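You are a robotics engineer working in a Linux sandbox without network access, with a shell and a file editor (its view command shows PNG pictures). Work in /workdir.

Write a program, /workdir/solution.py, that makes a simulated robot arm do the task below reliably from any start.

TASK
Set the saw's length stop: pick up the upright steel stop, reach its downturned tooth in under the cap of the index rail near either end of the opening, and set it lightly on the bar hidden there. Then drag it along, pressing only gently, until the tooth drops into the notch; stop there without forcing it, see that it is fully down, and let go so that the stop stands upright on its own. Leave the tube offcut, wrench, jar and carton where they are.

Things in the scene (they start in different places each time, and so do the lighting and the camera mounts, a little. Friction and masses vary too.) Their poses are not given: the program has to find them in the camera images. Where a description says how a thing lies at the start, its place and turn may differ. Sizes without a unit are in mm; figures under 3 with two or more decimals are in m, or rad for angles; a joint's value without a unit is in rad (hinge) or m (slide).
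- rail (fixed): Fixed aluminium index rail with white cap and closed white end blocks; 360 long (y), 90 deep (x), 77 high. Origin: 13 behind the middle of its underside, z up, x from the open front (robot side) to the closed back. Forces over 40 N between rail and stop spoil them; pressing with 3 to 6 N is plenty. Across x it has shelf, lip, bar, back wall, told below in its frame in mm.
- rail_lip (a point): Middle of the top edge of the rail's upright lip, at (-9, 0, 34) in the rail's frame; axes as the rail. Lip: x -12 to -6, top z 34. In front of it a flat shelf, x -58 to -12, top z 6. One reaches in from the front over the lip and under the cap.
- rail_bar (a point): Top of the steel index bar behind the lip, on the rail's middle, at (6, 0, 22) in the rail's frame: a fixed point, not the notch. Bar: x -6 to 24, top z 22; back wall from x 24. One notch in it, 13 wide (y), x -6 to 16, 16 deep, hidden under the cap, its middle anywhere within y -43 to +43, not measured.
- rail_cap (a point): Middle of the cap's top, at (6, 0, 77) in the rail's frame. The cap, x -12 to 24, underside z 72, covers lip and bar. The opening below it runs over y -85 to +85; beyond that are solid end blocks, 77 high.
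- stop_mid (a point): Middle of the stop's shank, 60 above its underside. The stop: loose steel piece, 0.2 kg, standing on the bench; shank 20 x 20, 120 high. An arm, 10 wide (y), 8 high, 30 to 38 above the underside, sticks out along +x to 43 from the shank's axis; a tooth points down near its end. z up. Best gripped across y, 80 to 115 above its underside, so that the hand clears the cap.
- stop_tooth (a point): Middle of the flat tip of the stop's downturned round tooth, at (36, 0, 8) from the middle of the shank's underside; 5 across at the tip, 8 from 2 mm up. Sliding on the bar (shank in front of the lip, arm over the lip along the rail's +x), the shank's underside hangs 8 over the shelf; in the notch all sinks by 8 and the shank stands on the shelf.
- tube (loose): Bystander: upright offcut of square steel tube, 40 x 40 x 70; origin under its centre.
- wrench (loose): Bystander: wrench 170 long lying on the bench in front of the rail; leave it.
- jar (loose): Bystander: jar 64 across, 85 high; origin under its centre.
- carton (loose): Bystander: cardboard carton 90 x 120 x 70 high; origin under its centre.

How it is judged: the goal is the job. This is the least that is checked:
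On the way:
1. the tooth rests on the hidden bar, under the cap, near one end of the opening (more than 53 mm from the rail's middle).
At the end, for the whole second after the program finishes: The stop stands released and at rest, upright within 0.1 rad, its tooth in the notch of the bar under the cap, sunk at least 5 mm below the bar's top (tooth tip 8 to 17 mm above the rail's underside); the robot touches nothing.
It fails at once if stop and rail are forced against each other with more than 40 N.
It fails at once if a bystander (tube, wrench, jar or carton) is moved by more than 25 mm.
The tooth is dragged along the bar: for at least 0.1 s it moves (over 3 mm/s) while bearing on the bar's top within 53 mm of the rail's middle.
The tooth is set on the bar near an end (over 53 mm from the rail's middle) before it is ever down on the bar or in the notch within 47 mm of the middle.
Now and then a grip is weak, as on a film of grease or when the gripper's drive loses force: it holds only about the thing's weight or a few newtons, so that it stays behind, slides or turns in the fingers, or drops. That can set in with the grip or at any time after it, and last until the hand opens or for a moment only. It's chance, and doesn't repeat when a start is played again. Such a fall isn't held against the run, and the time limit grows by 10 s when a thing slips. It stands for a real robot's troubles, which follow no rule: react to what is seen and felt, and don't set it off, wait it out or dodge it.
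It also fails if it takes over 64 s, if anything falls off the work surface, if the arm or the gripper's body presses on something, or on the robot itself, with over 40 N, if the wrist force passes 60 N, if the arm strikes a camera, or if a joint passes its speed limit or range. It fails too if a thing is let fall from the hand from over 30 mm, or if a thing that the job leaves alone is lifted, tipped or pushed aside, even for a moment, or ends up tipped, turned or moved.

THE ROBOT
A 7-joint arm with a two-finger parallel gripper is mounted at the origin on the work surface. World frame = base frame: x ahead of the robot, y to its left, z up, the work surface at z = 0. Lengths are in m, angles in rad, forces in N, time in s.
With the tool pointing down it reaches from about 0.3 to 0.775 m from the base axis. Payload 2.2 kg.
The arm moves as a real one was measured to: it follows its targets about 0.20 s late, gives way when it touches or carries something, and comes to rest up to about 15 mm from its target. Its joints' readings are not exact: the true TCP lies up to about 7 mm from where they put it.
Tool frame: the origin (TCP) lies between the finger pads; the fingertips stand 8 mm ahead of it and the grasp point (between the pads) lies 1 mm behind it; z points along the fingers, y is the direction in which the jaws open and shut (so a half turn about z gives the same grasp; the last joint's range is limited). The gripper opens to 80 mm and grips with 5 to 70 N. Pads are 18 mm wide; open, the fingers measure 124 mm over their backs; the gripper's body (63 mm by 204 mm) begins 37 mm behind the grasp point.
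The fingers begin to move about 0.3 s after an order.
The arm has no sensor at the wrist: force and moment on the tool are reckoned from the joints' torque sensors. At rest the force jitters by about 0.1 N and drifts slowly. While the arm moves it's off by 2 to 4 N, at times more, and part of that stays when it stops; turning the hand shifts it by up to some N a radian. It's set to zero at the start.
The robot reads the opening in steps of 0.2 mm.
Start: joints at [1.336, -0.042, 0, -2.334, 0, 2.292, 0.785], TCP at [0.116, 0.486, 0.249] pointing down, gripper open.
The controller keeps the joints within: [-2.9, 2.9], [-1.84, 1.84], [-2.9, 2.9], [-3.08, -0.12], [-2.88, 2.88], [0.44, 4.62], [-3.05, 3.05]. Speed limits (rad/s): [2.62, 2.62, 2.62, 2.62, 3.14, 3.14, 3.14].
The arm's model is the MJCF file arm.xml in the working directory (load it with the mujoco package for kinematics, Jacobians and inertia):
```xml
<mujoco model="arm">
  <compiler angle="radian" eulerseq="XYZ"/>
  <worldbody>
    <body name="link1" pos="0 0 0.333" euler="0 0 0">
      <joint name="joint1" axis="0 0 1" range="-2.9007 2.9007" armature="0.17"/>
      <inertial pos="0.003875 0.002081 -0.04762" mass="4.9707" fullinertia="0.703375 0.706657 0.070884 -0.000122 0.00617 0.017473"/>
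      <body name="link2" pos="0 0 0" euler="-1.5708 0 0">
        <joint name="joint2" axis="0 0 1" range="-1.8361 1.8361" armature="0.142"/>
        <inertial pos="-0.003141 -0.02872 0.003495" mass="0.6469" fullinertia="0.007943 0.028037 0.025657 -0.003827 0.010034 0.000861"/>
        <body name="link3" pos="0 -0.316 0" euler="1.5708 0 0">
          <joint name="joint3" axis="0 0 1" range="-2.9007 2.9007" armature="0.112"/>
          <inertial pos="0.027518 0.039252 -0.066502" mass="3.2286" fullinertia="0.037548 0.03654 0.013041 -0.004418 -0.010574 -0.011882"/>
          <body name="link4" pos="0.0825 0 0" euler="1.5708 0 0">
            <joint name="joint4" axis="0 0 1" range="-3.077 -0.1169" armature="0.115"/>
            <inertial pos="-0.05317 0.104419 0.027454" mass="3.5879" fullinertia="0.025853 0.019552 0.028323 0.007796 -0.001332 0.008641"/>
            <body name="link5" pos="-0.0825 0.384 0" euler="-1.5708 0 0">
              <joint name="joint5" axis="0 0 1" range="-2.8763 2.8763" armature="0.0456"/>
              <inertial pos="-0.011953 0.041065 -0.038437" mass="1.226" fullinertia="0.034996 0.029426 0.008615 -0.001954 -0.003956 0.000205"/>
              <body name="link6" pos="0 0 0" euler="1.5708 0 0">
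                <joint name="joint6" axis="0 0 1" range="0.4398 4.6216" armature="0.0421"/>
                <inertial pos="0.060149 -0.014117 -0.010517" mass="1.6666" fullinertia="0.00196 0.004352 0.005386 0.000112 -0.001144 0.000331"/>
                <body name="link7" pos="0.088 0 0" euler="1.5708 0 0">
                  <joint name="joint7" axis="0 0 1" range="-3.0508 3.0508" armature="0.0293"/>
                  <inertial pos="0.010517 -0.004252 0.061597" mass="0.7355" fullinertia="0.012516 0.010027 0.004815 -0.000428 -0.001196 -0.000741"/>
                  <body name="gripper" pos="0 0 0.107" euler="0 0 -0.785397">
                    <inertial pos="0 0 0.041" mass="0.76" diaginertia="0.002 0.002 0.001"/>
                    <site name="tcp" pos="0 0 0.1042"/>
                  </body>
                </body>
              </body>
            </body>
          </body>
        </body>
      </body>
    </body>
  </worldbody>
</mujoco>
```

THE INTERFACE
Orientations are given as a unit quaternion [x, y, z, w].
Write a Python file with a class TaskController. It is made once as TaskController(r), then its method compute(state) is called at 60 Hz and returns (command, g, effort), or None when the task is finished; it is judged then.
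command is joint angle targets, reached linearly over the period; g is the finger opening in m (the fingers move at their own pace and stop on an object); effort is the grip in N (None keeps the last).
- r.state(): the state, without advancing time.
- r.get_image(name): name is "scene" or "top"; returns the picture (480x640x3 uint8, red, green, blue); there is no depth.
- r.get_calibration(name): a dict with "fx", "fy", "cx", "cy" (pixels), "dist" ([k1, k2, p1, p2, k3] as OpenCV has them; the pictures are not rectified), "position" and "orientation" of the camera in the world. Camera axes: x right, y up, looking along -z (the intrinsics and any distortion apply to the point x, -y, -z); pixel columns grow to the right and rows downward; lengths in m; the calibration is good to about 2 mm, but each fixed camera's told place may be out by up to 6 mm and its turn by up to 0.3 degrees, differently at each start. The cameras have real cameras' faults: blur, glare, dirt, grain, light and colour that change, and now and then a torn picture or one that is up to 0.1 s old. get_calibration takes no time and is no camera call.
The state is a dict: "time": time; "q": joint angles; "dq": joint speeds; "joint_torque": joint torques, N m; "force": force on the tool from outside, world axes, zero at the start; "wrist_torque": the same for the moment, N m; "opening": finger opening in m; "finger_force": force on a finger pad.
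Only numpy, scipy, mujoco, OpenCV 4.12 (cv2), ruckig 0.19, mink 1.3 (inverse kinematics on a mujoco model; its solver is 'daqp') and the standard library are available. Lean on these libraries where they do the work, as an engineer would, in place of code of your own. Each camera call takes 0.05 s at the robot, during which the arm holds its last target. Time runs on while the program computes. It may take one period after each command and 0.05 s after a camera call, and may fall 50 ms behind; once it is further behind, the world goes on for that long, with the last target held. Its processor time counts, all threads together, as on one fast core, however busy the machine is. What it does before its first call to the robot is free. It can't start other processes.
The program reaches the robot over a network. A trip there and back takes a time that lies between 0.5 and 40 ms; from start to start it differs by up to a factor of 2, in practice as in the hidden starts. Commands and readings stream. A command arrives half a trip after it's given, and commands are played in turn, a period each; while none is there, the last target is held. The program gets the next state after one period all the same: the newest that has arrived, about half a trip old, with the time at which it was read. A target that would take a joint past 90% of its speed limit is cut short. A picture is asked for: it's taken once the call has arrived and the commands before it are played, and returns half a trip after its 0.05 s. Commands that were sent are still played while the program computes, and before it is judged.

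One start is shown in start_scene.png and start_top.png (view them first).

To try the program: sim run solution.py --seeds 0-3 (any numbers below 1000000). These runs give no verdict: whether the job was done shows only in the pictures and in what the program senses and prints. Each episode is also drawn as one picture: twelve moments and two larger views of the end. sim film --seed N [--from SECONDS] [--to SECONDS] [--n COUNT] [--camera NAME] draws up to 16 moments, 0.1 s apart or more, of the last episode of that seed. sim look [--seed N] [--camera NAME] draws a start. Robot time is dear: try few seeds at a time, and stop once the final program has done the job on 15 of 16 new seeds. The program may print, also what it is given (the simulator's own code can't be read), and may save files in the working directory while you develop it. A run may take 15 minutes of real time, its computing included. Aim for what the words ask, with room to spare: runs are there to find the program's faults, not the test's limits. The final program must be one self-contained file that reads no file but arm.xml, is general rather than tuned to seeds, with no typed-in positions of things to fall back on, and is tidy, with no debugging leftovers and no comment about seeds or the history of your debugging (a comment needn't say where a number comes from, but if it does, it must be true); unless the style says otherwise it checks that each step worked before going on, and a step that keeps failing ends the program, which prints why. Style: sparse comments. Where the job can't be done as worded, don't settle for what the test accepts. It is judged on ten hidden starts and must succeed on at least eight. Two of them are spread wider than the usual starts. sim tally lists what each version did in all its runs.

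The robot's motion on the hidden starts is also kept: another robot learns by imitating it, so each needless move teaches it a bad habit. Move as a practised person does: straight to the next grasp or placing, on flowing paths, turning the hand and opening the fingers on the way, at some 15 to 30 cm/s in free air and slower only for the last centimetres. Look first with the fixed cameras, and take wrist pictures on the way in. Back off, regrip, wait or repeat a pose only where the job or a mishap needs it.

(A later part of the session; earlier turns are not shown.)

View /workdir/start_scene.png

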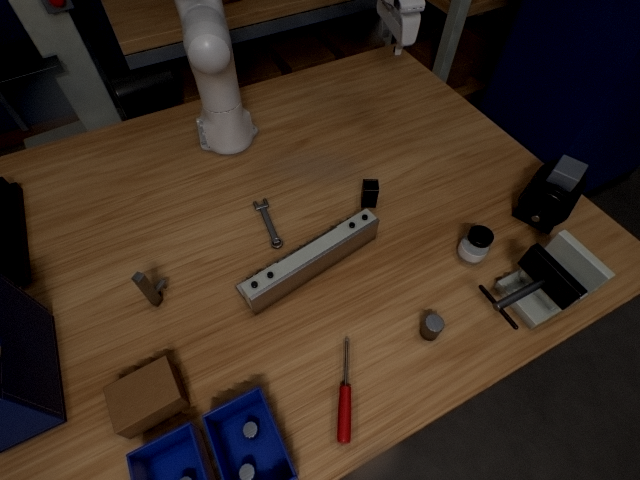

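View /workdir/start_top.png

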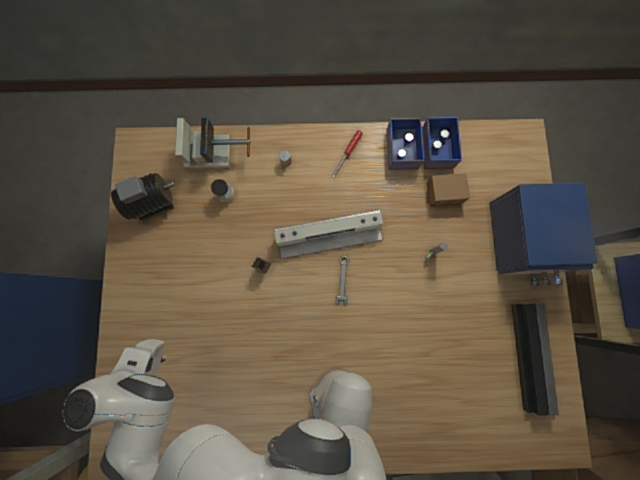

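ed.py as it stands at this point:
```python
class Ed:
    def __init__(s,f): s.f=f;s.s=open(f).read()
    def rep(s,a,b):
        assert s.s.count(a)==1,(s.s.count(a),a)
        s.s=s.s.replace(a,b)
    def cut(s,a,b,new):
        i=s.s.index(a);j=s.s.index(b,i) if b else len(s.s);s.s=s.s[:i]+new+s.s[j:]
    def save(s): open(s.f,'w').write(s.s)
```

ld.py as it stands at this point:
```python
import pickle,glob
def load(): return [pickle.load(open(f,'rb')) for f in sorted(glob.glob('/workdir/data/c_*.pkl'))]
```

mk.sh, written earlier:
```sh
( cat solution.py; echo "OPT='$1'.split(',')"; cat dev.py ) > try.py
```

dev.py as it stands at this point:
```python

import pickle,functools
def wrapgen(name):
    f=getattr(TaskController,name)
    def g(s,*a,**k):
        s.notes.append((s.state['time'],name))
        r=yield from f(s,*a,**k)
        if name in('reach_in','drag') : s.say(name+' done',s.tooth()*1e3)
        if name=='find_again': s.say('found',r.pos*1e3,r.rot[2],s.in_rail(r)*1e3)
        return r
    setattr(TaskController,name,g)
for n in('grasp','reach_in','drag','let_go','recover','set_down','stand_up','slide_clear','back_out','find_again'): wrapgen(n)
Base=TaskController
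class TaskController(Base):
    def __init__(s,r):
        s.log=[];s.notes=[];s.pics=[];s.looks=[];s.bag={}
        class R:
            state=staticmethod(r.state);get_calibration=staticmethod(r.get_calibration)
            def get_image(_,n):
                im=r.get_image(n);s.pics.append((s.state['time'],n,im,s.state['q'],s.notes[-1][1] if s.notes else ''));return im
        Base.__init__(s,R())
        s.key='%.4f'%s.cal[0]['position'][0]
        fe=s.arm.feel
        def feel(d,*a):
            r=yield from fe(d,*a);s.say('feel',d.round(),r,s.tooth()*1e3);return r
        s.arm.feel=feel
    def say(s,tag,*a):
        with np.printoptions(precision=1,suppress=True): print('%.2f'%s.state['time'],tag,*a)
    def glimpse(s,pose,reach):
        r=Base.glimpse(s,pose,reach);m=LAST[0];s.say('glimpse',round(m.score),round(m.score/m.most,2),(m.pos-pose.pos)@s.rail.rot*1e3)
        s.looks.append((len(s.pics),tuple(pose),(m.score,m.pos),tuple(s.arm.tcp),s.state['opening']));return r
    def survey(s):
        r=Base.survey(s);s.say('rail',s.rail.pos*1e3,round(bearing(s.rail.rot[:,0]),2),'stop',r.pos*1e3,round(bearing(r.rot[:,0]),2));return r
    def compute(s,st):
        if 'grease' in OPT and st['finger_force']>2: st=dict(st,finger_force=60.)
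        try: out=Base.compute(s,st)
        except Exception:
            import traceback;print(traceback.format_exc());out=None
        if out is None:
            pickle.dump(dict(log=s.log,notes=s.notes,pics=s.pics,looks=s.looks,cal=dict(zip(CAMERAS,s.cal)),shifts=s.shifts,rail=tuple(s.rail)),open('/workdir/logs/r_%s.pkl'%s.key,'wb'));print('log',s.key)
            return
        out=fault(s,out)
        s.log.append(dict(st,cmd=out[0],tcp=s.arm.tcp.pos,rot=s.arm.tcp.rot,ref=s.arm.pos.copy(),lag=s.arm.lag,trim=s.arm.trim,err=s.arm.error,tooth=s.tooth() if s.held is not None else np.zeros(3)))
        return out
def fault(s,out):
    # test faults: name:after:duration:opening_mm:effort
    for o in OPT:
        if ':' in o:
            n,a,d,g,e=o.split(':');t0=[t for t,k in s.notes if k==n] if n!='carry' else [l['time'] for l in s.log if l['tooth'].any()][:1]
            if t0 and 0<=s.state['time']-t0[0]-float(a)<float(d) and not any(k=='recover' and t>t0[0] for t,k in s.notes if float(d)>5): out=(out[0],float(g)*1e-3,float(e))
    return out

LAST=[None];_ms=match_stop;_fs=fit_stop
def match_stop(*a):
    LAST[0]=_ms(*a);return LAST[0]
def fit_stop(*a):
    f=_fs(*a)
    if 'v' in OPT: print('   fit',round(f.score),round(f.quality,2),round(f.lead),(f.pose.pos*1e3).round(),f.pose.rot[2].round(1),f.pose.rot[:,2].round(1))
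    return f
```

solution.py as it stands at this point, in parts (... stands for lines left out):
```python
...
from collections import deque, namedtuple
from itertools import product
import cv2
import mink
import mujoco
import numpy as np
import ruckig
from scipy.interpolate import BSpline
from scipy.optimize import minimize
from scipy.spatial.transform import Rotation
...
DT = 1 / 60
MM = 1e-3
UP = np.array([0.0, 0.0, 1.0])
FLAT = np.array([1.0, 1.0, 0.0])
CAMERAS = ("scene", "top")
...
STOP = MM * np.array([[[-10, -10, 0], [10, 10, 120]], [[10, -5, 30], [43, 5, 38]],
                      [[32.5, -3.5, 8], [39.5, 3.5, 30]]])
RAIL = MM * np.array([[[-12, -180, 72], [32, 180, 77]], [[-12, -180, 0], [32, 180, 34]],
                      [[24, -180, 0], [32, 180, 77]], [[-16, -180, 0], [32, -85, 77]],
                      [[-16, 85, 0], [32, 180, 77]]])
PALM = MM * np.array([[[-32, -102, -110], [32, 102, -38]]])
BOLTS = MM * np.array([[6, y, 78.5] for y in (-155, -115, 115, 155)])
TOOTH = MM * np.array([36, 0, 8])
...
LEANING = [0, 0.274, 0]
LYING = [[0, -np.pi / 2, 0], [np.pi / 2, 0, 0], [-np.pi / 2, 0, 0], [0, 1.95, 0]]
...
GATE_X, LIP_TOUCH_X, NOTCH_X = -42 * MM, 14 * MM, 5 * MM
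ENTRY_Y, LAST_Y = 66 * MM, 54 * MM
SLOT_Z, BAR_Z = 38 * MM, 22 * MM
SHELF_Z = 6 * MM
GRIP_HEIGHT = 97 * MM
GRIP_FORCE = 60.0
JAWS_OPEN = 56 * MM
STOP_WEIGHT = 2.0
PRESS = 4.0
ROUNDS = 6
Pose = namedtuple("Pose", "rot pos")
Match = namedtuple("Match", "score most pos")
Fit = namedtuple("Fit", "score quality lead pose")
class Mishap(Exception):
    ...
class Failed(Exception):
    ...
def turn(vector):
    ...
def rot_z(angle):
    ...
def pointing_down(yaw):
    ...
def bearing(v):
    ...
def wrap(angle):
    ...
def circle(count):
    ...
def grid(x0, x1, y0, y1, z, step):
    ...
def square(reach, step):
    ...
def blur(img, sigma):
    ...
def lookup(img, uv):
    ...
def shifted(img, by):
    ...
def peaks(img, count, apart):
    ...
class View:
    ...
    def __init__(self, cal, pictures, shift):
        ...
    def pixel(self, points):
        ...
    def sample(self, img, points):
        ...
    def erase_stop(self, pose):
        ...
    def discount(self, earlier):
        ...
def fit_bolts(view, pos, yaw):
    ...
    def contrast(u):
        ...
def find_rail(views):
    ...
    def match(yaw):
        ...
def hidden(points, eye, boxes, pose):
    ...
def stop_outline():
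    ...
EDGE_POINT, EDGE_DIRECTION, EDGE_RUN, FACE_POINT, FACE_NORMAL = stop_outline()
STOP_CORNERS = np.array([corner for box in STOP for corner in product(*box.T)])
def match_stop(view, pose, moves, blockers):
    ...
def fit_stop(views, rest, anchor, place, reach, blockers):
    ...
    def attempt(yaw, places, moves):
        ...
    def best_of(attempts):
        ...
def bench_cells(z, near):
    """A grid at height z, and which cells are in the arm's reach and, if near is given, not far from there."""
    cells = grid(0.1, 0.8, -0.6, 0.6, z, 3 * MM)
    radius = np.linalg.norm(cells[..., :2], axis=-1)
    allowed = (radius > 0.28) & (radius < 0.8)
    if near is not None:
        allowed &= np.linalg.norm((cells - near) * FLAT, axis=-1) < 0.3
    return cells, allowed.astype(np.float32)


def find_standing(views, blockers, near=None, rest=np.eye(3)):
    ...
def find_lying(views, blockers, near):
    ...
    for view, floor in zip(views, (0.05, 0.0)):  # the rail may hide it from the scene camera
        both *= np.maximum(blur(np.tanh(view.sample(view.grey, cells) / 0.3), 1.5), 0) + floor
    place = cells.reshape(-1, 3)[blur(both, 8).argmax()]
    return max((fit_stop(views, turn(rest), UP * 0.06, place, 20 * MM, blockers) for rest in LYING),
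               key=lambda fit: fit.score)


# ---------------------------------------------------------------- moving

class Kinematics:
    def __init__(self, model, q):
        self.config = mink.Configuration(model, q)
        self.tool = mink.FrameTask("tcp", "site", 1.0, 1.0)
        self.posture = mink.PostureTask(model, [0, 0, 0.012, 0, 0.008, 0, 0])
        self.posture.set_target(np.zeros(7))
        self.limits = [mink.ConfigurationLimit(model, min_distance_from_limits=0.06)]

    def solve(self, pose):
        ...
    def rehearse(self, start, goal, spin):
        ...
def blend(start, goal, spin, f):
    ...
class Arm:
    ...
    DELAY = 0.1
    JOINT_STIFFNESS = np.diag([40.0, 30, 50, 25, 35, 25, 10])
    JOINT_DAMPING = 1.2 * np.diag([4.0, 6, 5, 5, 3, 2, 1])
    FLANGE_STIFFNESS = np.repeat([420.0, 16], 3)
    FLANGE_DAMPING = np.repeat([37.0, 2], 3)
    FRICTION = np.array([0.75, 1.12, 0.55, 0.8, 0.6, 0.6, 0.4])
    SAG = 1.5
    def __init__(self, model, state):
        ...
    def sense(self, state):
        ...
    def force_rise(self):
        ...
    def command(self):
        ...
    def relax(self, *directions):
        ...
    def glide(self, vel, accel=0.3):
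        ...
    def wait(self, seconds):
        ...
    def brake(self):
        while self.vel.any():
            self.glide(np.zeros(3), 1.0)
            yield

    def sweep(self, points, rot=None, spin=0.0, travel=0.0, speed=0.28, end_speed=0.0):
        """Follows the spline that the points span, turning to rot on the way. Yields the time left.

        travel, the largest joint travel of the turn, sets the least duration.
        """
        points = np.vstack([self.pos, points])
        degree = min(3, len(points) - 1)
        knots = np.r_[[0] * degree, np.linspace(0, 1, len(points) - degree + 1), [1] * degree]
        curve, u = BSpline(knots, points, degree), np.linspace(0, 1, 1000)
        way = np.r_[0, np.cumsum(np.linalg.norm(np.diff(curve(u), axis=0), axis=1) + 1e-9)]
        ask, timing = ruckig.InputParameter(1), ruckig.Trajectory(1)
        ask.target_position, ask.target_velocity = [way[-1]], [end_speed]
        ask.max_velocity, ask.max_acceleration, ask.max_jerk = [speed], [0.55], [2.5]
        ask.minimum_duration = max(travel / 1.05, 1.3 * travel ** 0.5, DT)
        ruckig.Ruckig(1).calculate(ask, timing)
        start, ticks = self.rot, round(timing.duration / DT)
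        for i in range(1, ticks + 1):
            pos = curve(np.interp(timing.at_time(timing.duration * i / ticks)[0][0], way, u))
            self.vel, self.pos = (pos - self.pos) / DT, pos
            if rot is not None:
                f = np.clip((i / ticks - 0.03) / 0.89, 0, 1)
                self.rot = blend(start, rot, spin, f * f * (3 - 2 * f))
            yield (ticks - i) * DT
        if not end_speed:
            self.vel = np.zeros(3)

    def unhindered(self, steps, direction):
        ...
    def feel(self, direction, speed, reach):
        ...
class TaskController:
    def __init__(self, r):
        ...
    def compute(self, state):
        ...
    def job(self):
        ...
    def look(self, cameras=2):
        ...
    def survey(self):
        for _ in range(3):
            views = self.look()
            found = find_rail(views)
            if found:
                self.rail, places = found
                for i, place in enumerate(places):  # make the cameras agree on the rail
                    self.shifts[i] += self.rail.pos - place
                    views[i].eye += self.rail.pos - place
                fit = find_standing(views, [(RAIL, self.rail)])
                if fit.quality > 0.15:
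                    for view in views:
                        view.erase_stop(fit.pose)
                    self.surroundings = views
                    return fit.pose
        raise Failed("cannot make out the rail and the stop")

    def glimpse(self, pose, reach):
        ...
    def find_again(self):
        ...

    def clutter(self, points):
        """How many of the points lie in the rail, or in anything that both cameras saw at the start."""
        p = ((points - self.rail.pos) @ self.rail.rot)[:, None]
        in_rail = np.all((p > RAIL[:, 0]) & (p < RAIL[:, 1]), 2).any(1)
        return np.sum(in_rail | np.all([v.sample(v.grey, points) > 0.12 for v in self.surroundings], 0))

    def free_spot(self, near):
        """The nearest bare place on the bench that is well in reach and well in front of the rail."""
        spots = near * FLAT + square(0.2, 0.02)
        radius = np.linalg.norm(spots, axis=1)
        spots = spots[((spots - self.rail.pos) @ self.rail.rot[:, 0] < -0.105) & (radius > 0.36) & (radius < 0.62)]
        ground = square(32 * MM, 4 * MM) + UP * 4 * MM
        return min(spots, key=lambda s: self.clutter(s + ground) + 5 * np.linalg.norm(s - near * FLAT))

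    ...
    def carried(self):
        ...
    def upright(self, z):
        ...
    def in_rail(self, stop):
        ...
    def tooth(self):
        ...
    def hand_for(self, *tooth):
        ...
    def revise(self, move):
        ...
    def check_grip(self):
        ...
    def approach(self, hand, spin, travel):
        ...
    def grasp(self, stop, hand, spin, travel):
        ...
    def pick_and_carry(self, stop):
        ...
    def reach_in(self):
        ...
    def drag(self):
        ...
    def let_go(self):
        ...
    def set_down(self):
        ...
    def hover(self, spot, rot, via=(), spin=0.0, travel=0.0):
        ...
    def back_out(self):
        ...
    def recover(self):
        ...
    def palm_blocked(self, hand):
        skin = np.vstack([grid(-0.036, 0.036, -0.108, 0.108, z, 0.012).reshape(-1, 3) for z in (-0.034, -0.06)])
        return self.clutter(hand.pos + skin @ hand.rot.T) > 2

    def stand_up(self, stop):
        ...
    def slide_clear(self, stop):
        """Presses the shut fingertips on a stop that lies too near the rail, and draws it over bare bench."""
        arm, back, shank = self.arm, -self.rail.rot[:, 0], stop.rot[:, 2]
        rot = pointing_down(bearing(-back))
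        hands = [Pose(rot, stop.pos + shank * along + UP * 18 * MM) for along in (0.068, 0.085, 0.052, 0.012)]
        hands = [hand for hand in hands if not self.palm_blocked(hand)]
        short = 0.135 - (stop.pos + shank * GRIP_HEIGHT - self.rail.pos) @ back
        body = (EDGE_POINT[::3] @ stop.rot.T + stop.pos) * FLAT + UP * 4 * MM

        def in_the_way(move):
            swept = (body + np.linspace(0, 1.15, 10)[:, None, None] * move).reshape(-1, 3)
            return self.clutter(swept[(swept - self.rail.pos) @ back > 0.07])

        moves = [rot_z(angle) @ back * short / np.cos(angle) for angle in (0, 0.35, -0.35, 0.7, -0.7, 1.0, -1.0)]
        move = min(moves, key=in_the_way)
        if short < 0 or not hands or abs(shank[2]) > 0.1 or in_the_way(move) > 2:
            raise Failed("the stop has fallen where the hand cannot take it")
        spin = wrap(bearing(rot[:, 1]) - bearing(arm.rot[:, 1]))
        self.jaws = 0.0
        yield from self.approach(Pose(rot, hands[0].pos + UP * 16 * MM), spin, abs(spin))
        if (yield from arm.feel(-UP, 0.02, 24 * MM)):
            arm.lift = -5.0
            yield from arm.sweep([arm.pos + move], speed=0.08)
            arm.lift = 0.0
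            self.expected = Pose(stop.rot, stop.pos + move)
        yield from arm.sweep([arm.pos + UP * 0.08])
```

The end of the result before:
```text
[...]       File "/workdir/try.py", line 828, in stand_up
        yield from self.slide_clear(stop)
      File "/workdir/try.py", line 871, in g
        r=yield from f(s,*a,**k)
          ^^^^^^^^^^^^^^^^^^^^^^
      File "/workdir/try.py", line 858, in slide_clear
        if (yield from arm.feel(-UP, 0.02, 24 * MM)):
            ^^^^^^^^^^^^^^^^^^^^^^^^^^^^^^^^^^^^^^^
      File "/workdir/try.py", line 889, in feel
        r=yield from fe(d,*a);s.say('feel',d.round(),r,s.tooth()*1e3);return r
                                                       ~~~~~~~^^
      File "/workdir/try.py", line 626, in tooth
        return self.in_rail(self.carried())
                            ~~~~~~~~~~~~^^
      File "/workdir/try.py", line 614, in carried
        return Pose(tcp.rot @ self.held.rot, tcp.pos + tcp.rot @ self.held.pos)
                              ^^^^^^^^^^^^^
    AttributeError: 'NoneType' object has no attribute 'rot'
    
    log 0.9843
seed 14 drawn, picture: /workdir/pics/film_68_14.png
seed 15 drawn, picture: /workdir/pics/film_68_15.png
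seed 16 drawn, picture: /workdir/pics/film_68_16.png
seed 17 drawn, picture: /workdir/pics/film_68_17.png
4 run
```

```bash
cd /workdir; python3 - <<'E'
from ed import Ed
e=Ed('dev.py');e.rep("r,s.tooth()*1e3);return r","r,s.tooth()*1e3 if s.held is not None else '');return r");e.save()
e=Ed('solution.py');e.rep("grid(0.1, 0.8, -0.6, 0.6, z","grid(0.1, 0.8, -0.54, 0.54, z")
e.rep("""        skin = np.vstack([grid(-0.036, 0.036, -0.108, 0.108, z, 0.012).reshape(-1, 3) for z in (-0.034, -0.06)])
        return self.clutter(hand.pos + skin @ hand.rot.T) > 2
""","""        palm = [grid(-0.036, 0.036, -0.108, 0.108, z, 0.012).reshape(-1, 3) for z in (-0.034, -0.06, -0.09)]
        wrist = [0.055 * circle(24) - UP * z for z in (0.12, 0.15)]
        return self.clutter(hand.pos + np.vstack(palm + wrist) @ hand.rot.T) > 2
""");e.save()
import pickle,numpy as np
D=pickle.load(open('logs/r_0.9957.pkl','rb'));dq=np.array([l['dq'] for l in D['log']]);t=[l['time'] for l in D['log']]
print([(round(t[i],1),abs(dq[i,j]).round(2)) for j,i in enumerate(abs(dq).argmax(0))],D['notes'])
E
sh mk.sh carry:0.7:0.4:40:60; sim run try.py --seeds 14,15,17 | grep -v -e 'done'
```

```text
[(24.5, np.float64(2.21)), (24.4, np.float64(1.18)), (25.1, np.float64(2.22)), (5.9, np.float64(0.9)), (25.4, np.float64(1.29)), (25.8, np.float64(0.86)), (25.7, np.float64(2.06))] [(0.625, 'grasp'), (6.6917, 'recover'), (6.9083, 'let_go'), (7.625, 'find_again'), (11.65, 'stand_up'), (11.7667, 'grasp'), (20.6, 'set_down'), (22.0, 'let_go'), (23.6, 'find_again'), (26.3583, 'grasp'), (31.9, 'reach_in'), (35.1417, 'drag'), (39.3083, 'let_go'), (40.7917, 'find_again')]
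seed 14: ran (32.03 s, 0.95 s of it while the program computed)
  peaks (forces smoothed over 0.04 s; joint_speed as a share of its limit): {'wrist_N': 8.41, 'joint_speed': 0.57}
  printed:
    0.00 rail [654.3  34.2   0. ] 0.13 stop [ 559.  -220.6    0. ] -2.9
    6.5 s: the stop slipped out of the fingers.
    7.42 glimpse 0 -0.0 [ -6.1 -15.3   0. ]
    11.47 found [ 563.8 -152.3   10. ] [1. 0. 0.] [-112.3 -165.3   46. ]
    15.30 feel [-0. -0. -1.] True 
    17.22 glimpse 214 0.73 [ 4.4 -1.1  0. ]
    17.22 found [ 525.1 -158.5   10. ] [1. 0. 0.] [-151.4 -166.4   46. ]
    19.16 feel [-0. -0. -1.] True 
    20.56 glimpse 217 0.75 [3.6 0.5 0. ]
    20.56 found [ 524.3 -158.1   10. ] [1. 0. 0.] [-152.2 -165.9   46. ]
    22.50 feel [-0. -0. -1.] True 
    23.88 glimpse 212 0.73 [3.  0.1 0. ]
    23.88 found [ 523.7 -158.1   10. ] [1. 0. 0.] [-152.8 -165.8   46. ]
    25.82 feel [-0. -0. -1.] True 
    27.18 glimpse 212 0.73 [3.  0.1 0. ]
    27.18 found [ 523.7 -158.    10. ] [1. 0. 0.] [-152.8 -165.7   46. ]
    29.12 feel [-0. -0. -1.] True 
    30.47 glimpse 215 0.74 [3.  0.1 0. ]
    30.47 found [ 523.7 -157.9   10. ] [1. 0. 0.] [-152.8 -165.6   46. ]
    Giving up: the stop is still not set after 6 rounds.
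    log 0.9902
seed 15: ran (30.58 s, 1.24 s of it while the program computed)
  peaks (forces smoothed over 0.04 s; joint_speed as a share of its limit): {'wrist_N': 9.47, 'joint_speed': 0.6}
  printed:
    0.00 rail [544.9  60.4   0. ] -0.16 stop [430.5 258.4   0. ] 2.44
    5.2 s: the stop slipped out of the fingers.
    6.07 glimpse 3 0.03 [-13.3 -17.9   0. ]
    10.07 found [426.9 166.3  10. ] [ 0. -1.  0.] [-162.2   62.6   10. ]
    13.65 feel [-0. -0. -1.] True 
    15.58 glimpse 187 0.67 [ 4.1 -0.3  0. ]
    15.58 found [387.  172.4  10. ] [ 0. -1.  0.] [-202.5   62.3   10. ]
    17.55 feel [-0. -0. -1.] True 
    18.93 glimpse 182 0.66 [ 4.6 -0.3  0. ]
    18.93 found [387.5 172.1  10. ] [ 0. -1.  0.] [-202.   62.   10.]
    20.91 feel [-0. -0. -1.] True 
    22.31 glimpse 178 0.64 [ 3.8 -1.4  0. ]
    22.31 found [386.4 170.8  10. ] [ 0. -1.  0.] [-202.8   60.6   10. ]
    24.28 feel [-0. -0. -1.] True 
    25.67 glimpse 177 0.64 [ 4.1 -0.3  0. ]
    25.67 found [386.7 170.4  10. ] [ 0. -1.  0.] [-202.5   60.3   10. ]
    27.64 feel [-0. -0. -1.] True 
    29.02 glimpse 172 0.62 [ 4.1 -0.3  0. ]
    29.02 found [386.6 170.1  10. ] [ 0. -1.  0.] [-202.5   59.9   10. ]
    Giving up: the stop is still not set after 6 rounds.
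    log 0.9733
seed 17: ran (31.56 s, 1.05 s of it while the program computed)
  peaks (forces smoothed over 0.04 s; joint_speed as a share of its limit): {'wrist_N': 8.46, 'joint_speed': 0.57}
  printed:
    0.00 rail [ 661.5 -118.9    0. ] -0.05 stop [ 440.4 -302.7    0. ] 1.31
    6.6 s: the stop slipped out of the fingers.
    7.36 glimpse 18 0.19 [-15.1   1.3   0. ]
    11.65 found [ 515.5 -181.3   10. ] [ 0. -1.  0.] [-107.   -78.2   10. ]
    15.33 feel [-0. -0. -1.] True 
    17.15 glimpse 245 0.76 [0.5 0.5 0. ]
    17.15 found [ 481. -179.   10.] [ 0. -1.  0.] [-141.5  -77.6   10. ]
    19.09 feel [-0. -0. -1.] True 
    20.29 glimpse 243 0.75 [1. 0. 0.]
    20.29 found [ 481.5 -179.    10. ] [ 0. -1.  0.] [-141.   -77.6   10. ]
    22.23 feel [-0. -0. -1.] True 
    23.48 glimpse 239 0.74 [1.5 0.1 0. ]
    23.48 found [ 482. -179.   10.] [ 0. -1.  0.] [-140.5  -77.5   10. ]
    25.43 feel [-0. -0. -1.] True 
    26.71 glimpse 239 0.74 [ 2.  -0.4  0. ]
    26.71 found [ 482.5 -179.4   10. ] [ 0. -1.  0.] [-140.   -77.9   10. ]
    28.65 feel [-0. -0. -1.] True 
    29.97 glimpse 236 0.73 [ 2.  -0.4  0. ]
    29.97 found [ 482.5 -179.8   10. ] [ 0. -1.  0.] [-140.   -78.3   10. ]
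    Giving up: the stop is still not set after 6 rounds.
    log 0.9843
seed 14 drawn, picture: /workdir/pics/film_71_14.png
seed 15 drawn, picture: /workdir/pics/film_71_15.png
seed 17 drawn, picture: /workdir/pics/film_71_17.png
3 run
```

```bash
cd /workdir; cat > k1.py <<'E'
import pickle
from solution import *
np.set_printoptions(precision=2,suppress=True,linewidth=160)
class R:
    def __init__(s,D): s.D=D
    def get_calibration(s,n): return s.D['cal'][n]
    def state(s): return s.D['log'][-1]
for k,p,rest,sh in(('0.9902',[524,-158,10],0,[.1,1]),('0.9733',[387,170,10],2,[.3,-1]),('0.9843',[482,-179,10],2,[.5,.9])):
    D=pickle.load(open('logs/r_%s.pkl'%k,'rb'));c=TaskController(R(D));c.rail=Pose(*D['rail'])
    c.surroundings=[View(D['cal'][n],[x[2] for x in D['pics'] if x[1]==n][:3],s) for n,s in zip(CAMERAS,D['shifts'])]
    r=turn(LYING[rest]);r=rot_z(bearing(sh)-bearing(r[:,2]))@r;stop=Pose(r,np.array(p)*MM)
    pb=c.palm_blocked;cl=c.clutter
    def clutter(P):
        n=cl(P)
        if len(P)>300 and n: print('  clutter',n,[ (x*1e3).round() for x in P if cl(x[None])][:5])
        return n
    c.clutter=clutter
    rh=Kinematics.rehearse
    def reh(s,*a):
        r=rh(s,*a);print('   reh',round(r,2),s.config.q,np.linalg.norm(s.tool.compute_error(s.config)).round(4));return r
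    Kinematics.rehearse=reh;print(k);next(c.stand_up(stop));Kinematics.rehearse=rh
E
python3 k1.py
```

```text
0.9902
  clutter 16 [array([428., -35.,  48.]), array([631., -56.,  48.]), array([429., -27.,  39.]), array([632., -47.,  39.]), array([441., -20.,  31.])]
  clutter 16 [array([622., -21.,  14.]), array([610., -19.,  14.]), array([621., -29.,  22.]), array([620., -37.,  31.]), array([441., -20.,  31.])]
  clutter 16 [array([640., -85.,  63.]), array([427., -43.,  50.]), array([428., -33.,  44.]), array([440., -34.,  44.]), array([631., -53.,  44.])]
  clutter 16 [array([634., -23.,  25.]), array([622., -22.,  25.]), array([621., -32.,  31.]), array([429., -23.,  38.]), array([631., -53.,  44.])]
0.9733
  clutter 46 [array([334.,  54.,  64.]), array([348.,  50.,  56.]), array([336.,  46.,  56.]), array([325.,  43.,  56.]), array([362.,  45.,  48.])]
  clutter 46 [array([406.,  23.,  14.]), array([418.,  26.,  14.]), array([498.,  50.,  14.]), array([533.,  61.,  14.]), array([392.,  27.,  22.])]
  clutter 43 [array([334.,  56.,  57.]), array([322.,  52.,  57.]), array([348.,  49.,  50.]), array([337.,  46.,  50.]), array([325.,  42.,  50.])]
  clutter 43 [array([406.,  24.,  25.]), array([417.,  27.,  25.]), array([498.,  51.,  25.]), array([532.,  62.,  25.]), array([391.,  30.,  31.])]
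0.9843
  clutter 19 [array([ 631., -133.,   48.]), array([446., -21.,  39.]), array([457., -27.,  39.]), array([ 635., -126.,   39.]), array([450., -13.,  31.])]
  clutter 19 [array([469.,  -4.,  14.]), array([476., -18.,  22.]), array([465., -12.,  22.]), array([471., -25.,  31.]), array([461., -19.,  31.])]
  clutter 17 [array([ 632., -131.,   44.]), array([448., -17.,  38.]), array([459., -23.,  38.]), array([ 637., -122.,   38.]), array([464., -14.,  31.])]
  clutter 17 [array([469.,  -5.,  25.]), array([474., -20.,  31.]), array([464., -14.,  31.]), array([ 637., -122.,   38.]), array([459., -23.,  38.])]
```

```bash
cd /workdir; python3 - <<'E'
from ed import Ed
e=Ed('solution.py');rep=e.rep;cut=e.cut
rep('''# ---------------------------------------------------------------- moving
''','''class Obstacles:
    """A map of how high the rail and the other things stand on the bench, as far as both cameras agree."""

    STEP = 3 * MM

    def __init__(self, views, rail):
        cells = grid(0.0, 0.9, -0.7, 0.7, 0.0, self.STEP)
        self.corner = cells[0, 0]
        low, high = (np.all([v.sample(v.grey, cells + UP * z) > 0.12 for v in views], 0).astype(np.uint8)
                     for z in (4 * MM, 70 * MM))
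        broad = cv2.getStructuringElement(cv2.MORPH_ELLIPSE, (9, 9))
        tall = cv2.dilate(cv2.erode(high, broad), broad, iterations=2)
        self.height = np.maximum(10 * MM * cv2.medianBlur(low, 3), 90 * MM * tall)
        x, y, _ = np.moveaxis((cells - rail.pos) @ rail.rot, -1, 0)
        self.height[(abs(x + 0.013) < 0.052) & (abs(y) < 0.195)] = SHELF_Z
        self.height[(abs(x - 0.008) < 0.027) & (abs(y) < 0.183)] = 0.082

    def hits(self, points):
        i, j = np.clip(np.round((points - self.corner)[:, :2] / self.STEP), 0, np.subtract(self.height.shape, 1)).T
        return np.sum(points[:, 2] < self.height[i.astype(int), j.astype(int)])


# ---------------------------------------------------------------- moving
''')
cut("    def clutter","    def free_spot","")
e.s=e.s.replace("self.clutter(","self.obstacles.hits(")
rep("                    self.surroundings = views\n","                    self.surroundings, self.obstacles = views, Obstacles(views, self.rail)\n")
rep("[0, 0, 0.012, 0, 0.008, 0, 0])","[0, 0, 0.02, 0, 0, 0, 0], gain=0.1)")
cut("        start, ticks = self.rot","        if not end_speed",'''        start, clock, pace = self.rot, 0.0, 1.0
        while clock < timing.duration - DT / 2:
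            pace = np.clip(pace * (1.7 / (np.abs(self.dq).max() + 1e-6)) ** 0.5, 0.1, min(pace + 0.03, 1))
            clock += DT * pace
            pos = curve(np.interp(timing.at_time(clock)[0][0], way, u))
            self.vel, self.pos = (pos - self.pos) / DT, pos
            if rot is not None:
                f = np.clip((clock / timing.duration - 0.03) / 0.89, 0, 1)
                self.rot = blend(start, rot, spin, f * f * (3 - 2 * f))
            yield timing.duration - clock
''')
rep("travel, the largest joint travel of the turn, sets the least duration.","travel, the largest joint travel of the turn, sets the least duration; a joint that still races slows the pace.")
rep("if short < 0 or","if short < 0.01 or")
rep("short = 0.135 -","short = 0.14 -")
e.save()
E
cat > k2.py <<'E'
import pickle,sys,io,contextlib
from solution import *
np.set_printoptions(precision=2,suppress=True,linewidth=160)
from ld import load
rng=np.random.default_rng(0);DD=load()
tiles=[]
for d in DD[:24]:
    V=[View(d['cal'][n],d['im'][n],0) for n in CAMERAS];rail,pl=find_rail(V)
    for v,p in zip(V,pl): v.eye+=rail.pos-p
    f=find_standing(V,[(RAIL,rail)])
    for v in V: v.erase_stop(f.pose)
    o=Obstacles(V,rail);d['o']=o,rail
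    tiles.append(cv2.resize((np.sqrt(o.height/.09)*255).astype(np.uint8)[::-1,::-1],None,fx=.8,fy=.8))
cv2.imwrite('m.png',np.vstack([np.hstack(tiles[i:i+4]) for i in range(0,24,4)]))
class R:
    def get_calibration(s,n): return DD[0]['cal'][n]
    def state(s): return dict(time=0,q=np.array([1.336,-.042,0,-2.334,0,2.292,.785]),dq=np.zeros(7),force=np.zeros(3),opening=.02,finger_force=60)
def drive(c,g):
    mx=0;err=0
    for _ in g:
        a=c.arm;a.command();q=a.plan[-1][1];mx=max(mx,abs(a.dq).max());c.state=dict(c.state,time=c.state['time']+DT,q=q,dq=a.dq);a.sense(c.state);err=max(err,np.linalg.norm(a.tcp.pos-a.pos))
    return round(mx,1),round(err*1e3,1),round(c.state['time'],1)
for i in range(40):
    c=TaskController(R());c.obstacles,c.rail=DD[i%24]['o'];c.let_go=lambda:iter(())
    k=rng.integers(3);r=rot_z(rng.uniform(-np.pi,np.pi))@turn(LYING[k]);mid=np.array([rng.uniform(.33,.55),rng.choice([-1,1])*rng.uniform(.1,.4),.01]);stop=Pose(r,mid-r[:,2]*.06)
    def aside():
        arm=c.arm;near=mid;a=bearing(near)+(1.1 if bearing(near)<.35 else -1.1);un=c.state['q'][6]-np.pi/4
        return arm.sweep([arm.pos*FLAT+UP*.26,rot_z(a)@[.46,0,.25]],pointing_down(a),a-bearing(arm.pos)+un,abs(un))
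    drive(c,c.arm.sweep([mid+UP*.2],pointing_down(bearing(mid)),bearing(mid)-1.336));drive(c,aside());c.state['time']=0;c.arm.relax()
    def sc(s): raise Failed('slide')
    c.slide_clear=sc
    try:
        a=drive(c,c.stand_up(stop));q=c.state['q'];up=c.expected;c.held=None
        b=drive(c,aside() if i%2 else c.pick_and_carry(up));print(i,mid,a,q,b,c.state['q'])
    except Failed as e: print(i,mid,r[:,2],((mid-c.rail.pos)@c.rail.rot),e)
E
python3 k2.py
```

View /workdir/m.png

```text
0 [0.34 0.1  0.01] (np.float64(1.7), np.float64(0.0), 11.0) [-0.1  -0.03 -0.   -2.61  0.91  2.1  -1.72] (np.float64(1.8), np.float64(0.0), 15.4) [ 0.2   0.4  -0.   -2.09  0.    2.49  0.95]
1 [0.46 0.32 0.01] [ 0.85 -0.52  0.  ] [-0.29  0.3   0.01] slide
2 [0.51 0.1  0.01] [0.4  0.92 0.  ] [-0.17  0.02  0.01] slide
3 [0.49 0.15 0.01] (np.float64(1.8), np.float64(0.0), 8.1) [ 0.08  0.24 -0.   -2.25  0.95  2.1  -1.59] (np.float64(1.8), np.float64(0.0), 10.9) [ 1.4  -0.16  0.   -2.46  0.    2.31  0.79]
4 [0.4  0.23 0.01] [-0.97 -0.26  0.  ] [-0.25  0.08  0.01] slide
5 [ 0.48 -0.29  0.01] [-0.7   0.71  0.  ] [-0.04 -0.37  0.01] slide
6 [0.55 0.39 0.01] (np.float64(1.7), np.float64(0.0), 8.4) [ 0.4   0.61 -0.   -1.65  0.72  1.79 -1.56] (np.float64(1.8), np.float64(0.0), 15.0) [ 0.13  0.24 -0.   -2.34  0.    2.58  1.06]
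7 [0.48 0.22 0.01] (np.float64(2.2), np.float64(0.3), 11.4) [ 1.19  1.42 -1.3  -1.1   0.54  1.03  2.99] (np.float64(6.5), np.float64(1.4), 14.8) [-0.68 -0.16 -0.   -2.46 -0.    2.31  0.79]
8 [ 0.45 -0.19  0.01] [-0.98  0.18  0.  ] [-0.14 -0.27  0.01] slide
9 [ 0.54 -0.21  0.01] (np.float64(1.7), np.float64(0.0), 8.4) [-0.57  0.28 -0.   -2.21  1.1   2.23 -1.48] (np.float64(1.8), np.float64(0.0), 11.2) [ 0.73 -0.16  0.   -2.46  0.    2.31  0.79]
10 [0.46 0.2  0.01] [0.9  0.44 0.  ] [-0.15  0.22  0.01] slide
11 [ 0.38 -0.29  0.01] (np.float64(1.8), np.float64(0.0), 9.8) [-0.4   0.2   0.   -2.31 -0.86  2.03  0.09] (np.float64(0.6), np.float64(0.0), 12.4) [ 0.45 -0.16  0.   -2.46  0.    2.31  0.79]
12 [ 0.5  -0.17  0.01] (np.float64(1.7), np.float64(0.0), 10.4) [-0.08  0.08  0.   -2.48 -0.94  2.11  0.1 ] (np.float64(1.7), np.float64(0.0), 13.9) [ 0.11  0.11 -0.   -2.54 -0.    2.65  1.02]
13 [0.4  0.15 0.01] (np.float64(1.8), np.float64(0.0), 10.0) [ 0.61  0.07  0.   -2.48 -0.91  2.09  0.12] (np.float64(0.7), np.float64(0.0), 12.4) [ 1.44 -0.16  0.   -2.46  0.    2.31  0.79]
14 [ 0.38 -0.12  0.01] [-0.96 -0.29  0.  ] [-0.2  -0.11  0.01] slide
15 [ 0.35 -0.27  0.01] [-0.95  0.32  0.  ] [-0.14 -0.36  0.01] slide
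16 [ 0.37 -0.38  0.01] [-0.88  0.47  0.  ] [-0.13 -0.43  0.01] slide
17 [ 0.47 -0.38  0.01] (np.float64(1.8), np.float64(0.0), 8.1) [-0.87  0.41 -0.   -2.01  1.01  2.15 -1.44] (np.float64(1.8), np.float64(0.0), 11.0) [ 0.42 -0.16  0.   -2.46  0.    2.31  0.79]
18 [ 0.44 -0.23  0.01] [0.28 0.96 0.  ] [-0.07 -0.21  0.01] slide
19 [0.54 0.24 0.01] (np.float64(2.2), np.float64(0.1), 8.6) [ 1.21  0.74 -0.73 -1.68 -0.19  1.82  2.99] (np.float64(2.4), np.float64(0.2), 11.8) [-0.68 -0.16 -0.   -2.46 -0.    2.31  0.79]
20 [0.45 0.34 0.01] (np.float64(1.8), np.float64(0.0), 9.0) [ 0.44  0.44 -0.   -1.93  0.79  1.92 -1.59] (np.float64(1.8), np.float64(0.0), 13.5) [ 0.27  0.19 -0.   -2.42  0.    2.61  1.05]
21 [ 0.49 -0.38  0.01] (np.float64(2.1), np.float64(0.1), 9.1) [ 0.11  0.85 -0.64 -1.56 -0.44  1.77  2.99] (np.float64(2.6), np.float64(0.3), 12.5) [ 0.44 -0.16  0.   -2.46  0.    2.31  0.79]
22 [ 0.53 -0.39  0.01] (np.float64(2.6), np.float64(0.1), 8.9) [ 0.13  0.92 -0.64 -1.44 -0.36  1.66  2.99] (np.float64(1.9), np.float64(0.1), 15.8) [-0.11  0.4  -0.   -2.09  0.    2.49  0.82]
23 [ 0.55 -0.39  0.01] (np.float64(1.8), np.float64(0.1), 8.7) [-0.12  0.63 -0.41 -1.7  -0.52  1.93  2.99] (np.float64(1.8), np.float64(0.1), 11.8) [ 0.48 -0.16  0.   -2.46  0.    2.31  0.79]
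Traceback (most recent call last):
  File "/workdir/k2.py", line 34, in <module>
    b=drive(c,aside() if i%2 else c.pick_and_carry(up));print(i,mid,a,q,b,c.state['q'])
  File "/workdir/k2.py", line 20, in drive
    for _ in g:
             ^
  File "/workdir/solution.py", line 700, in pick_and_carry
    _, to_stop, first, to_rail, second = min(options)
                                         ~~~^^^^^^^^^
ValueError: min() iterable argument is empty
```

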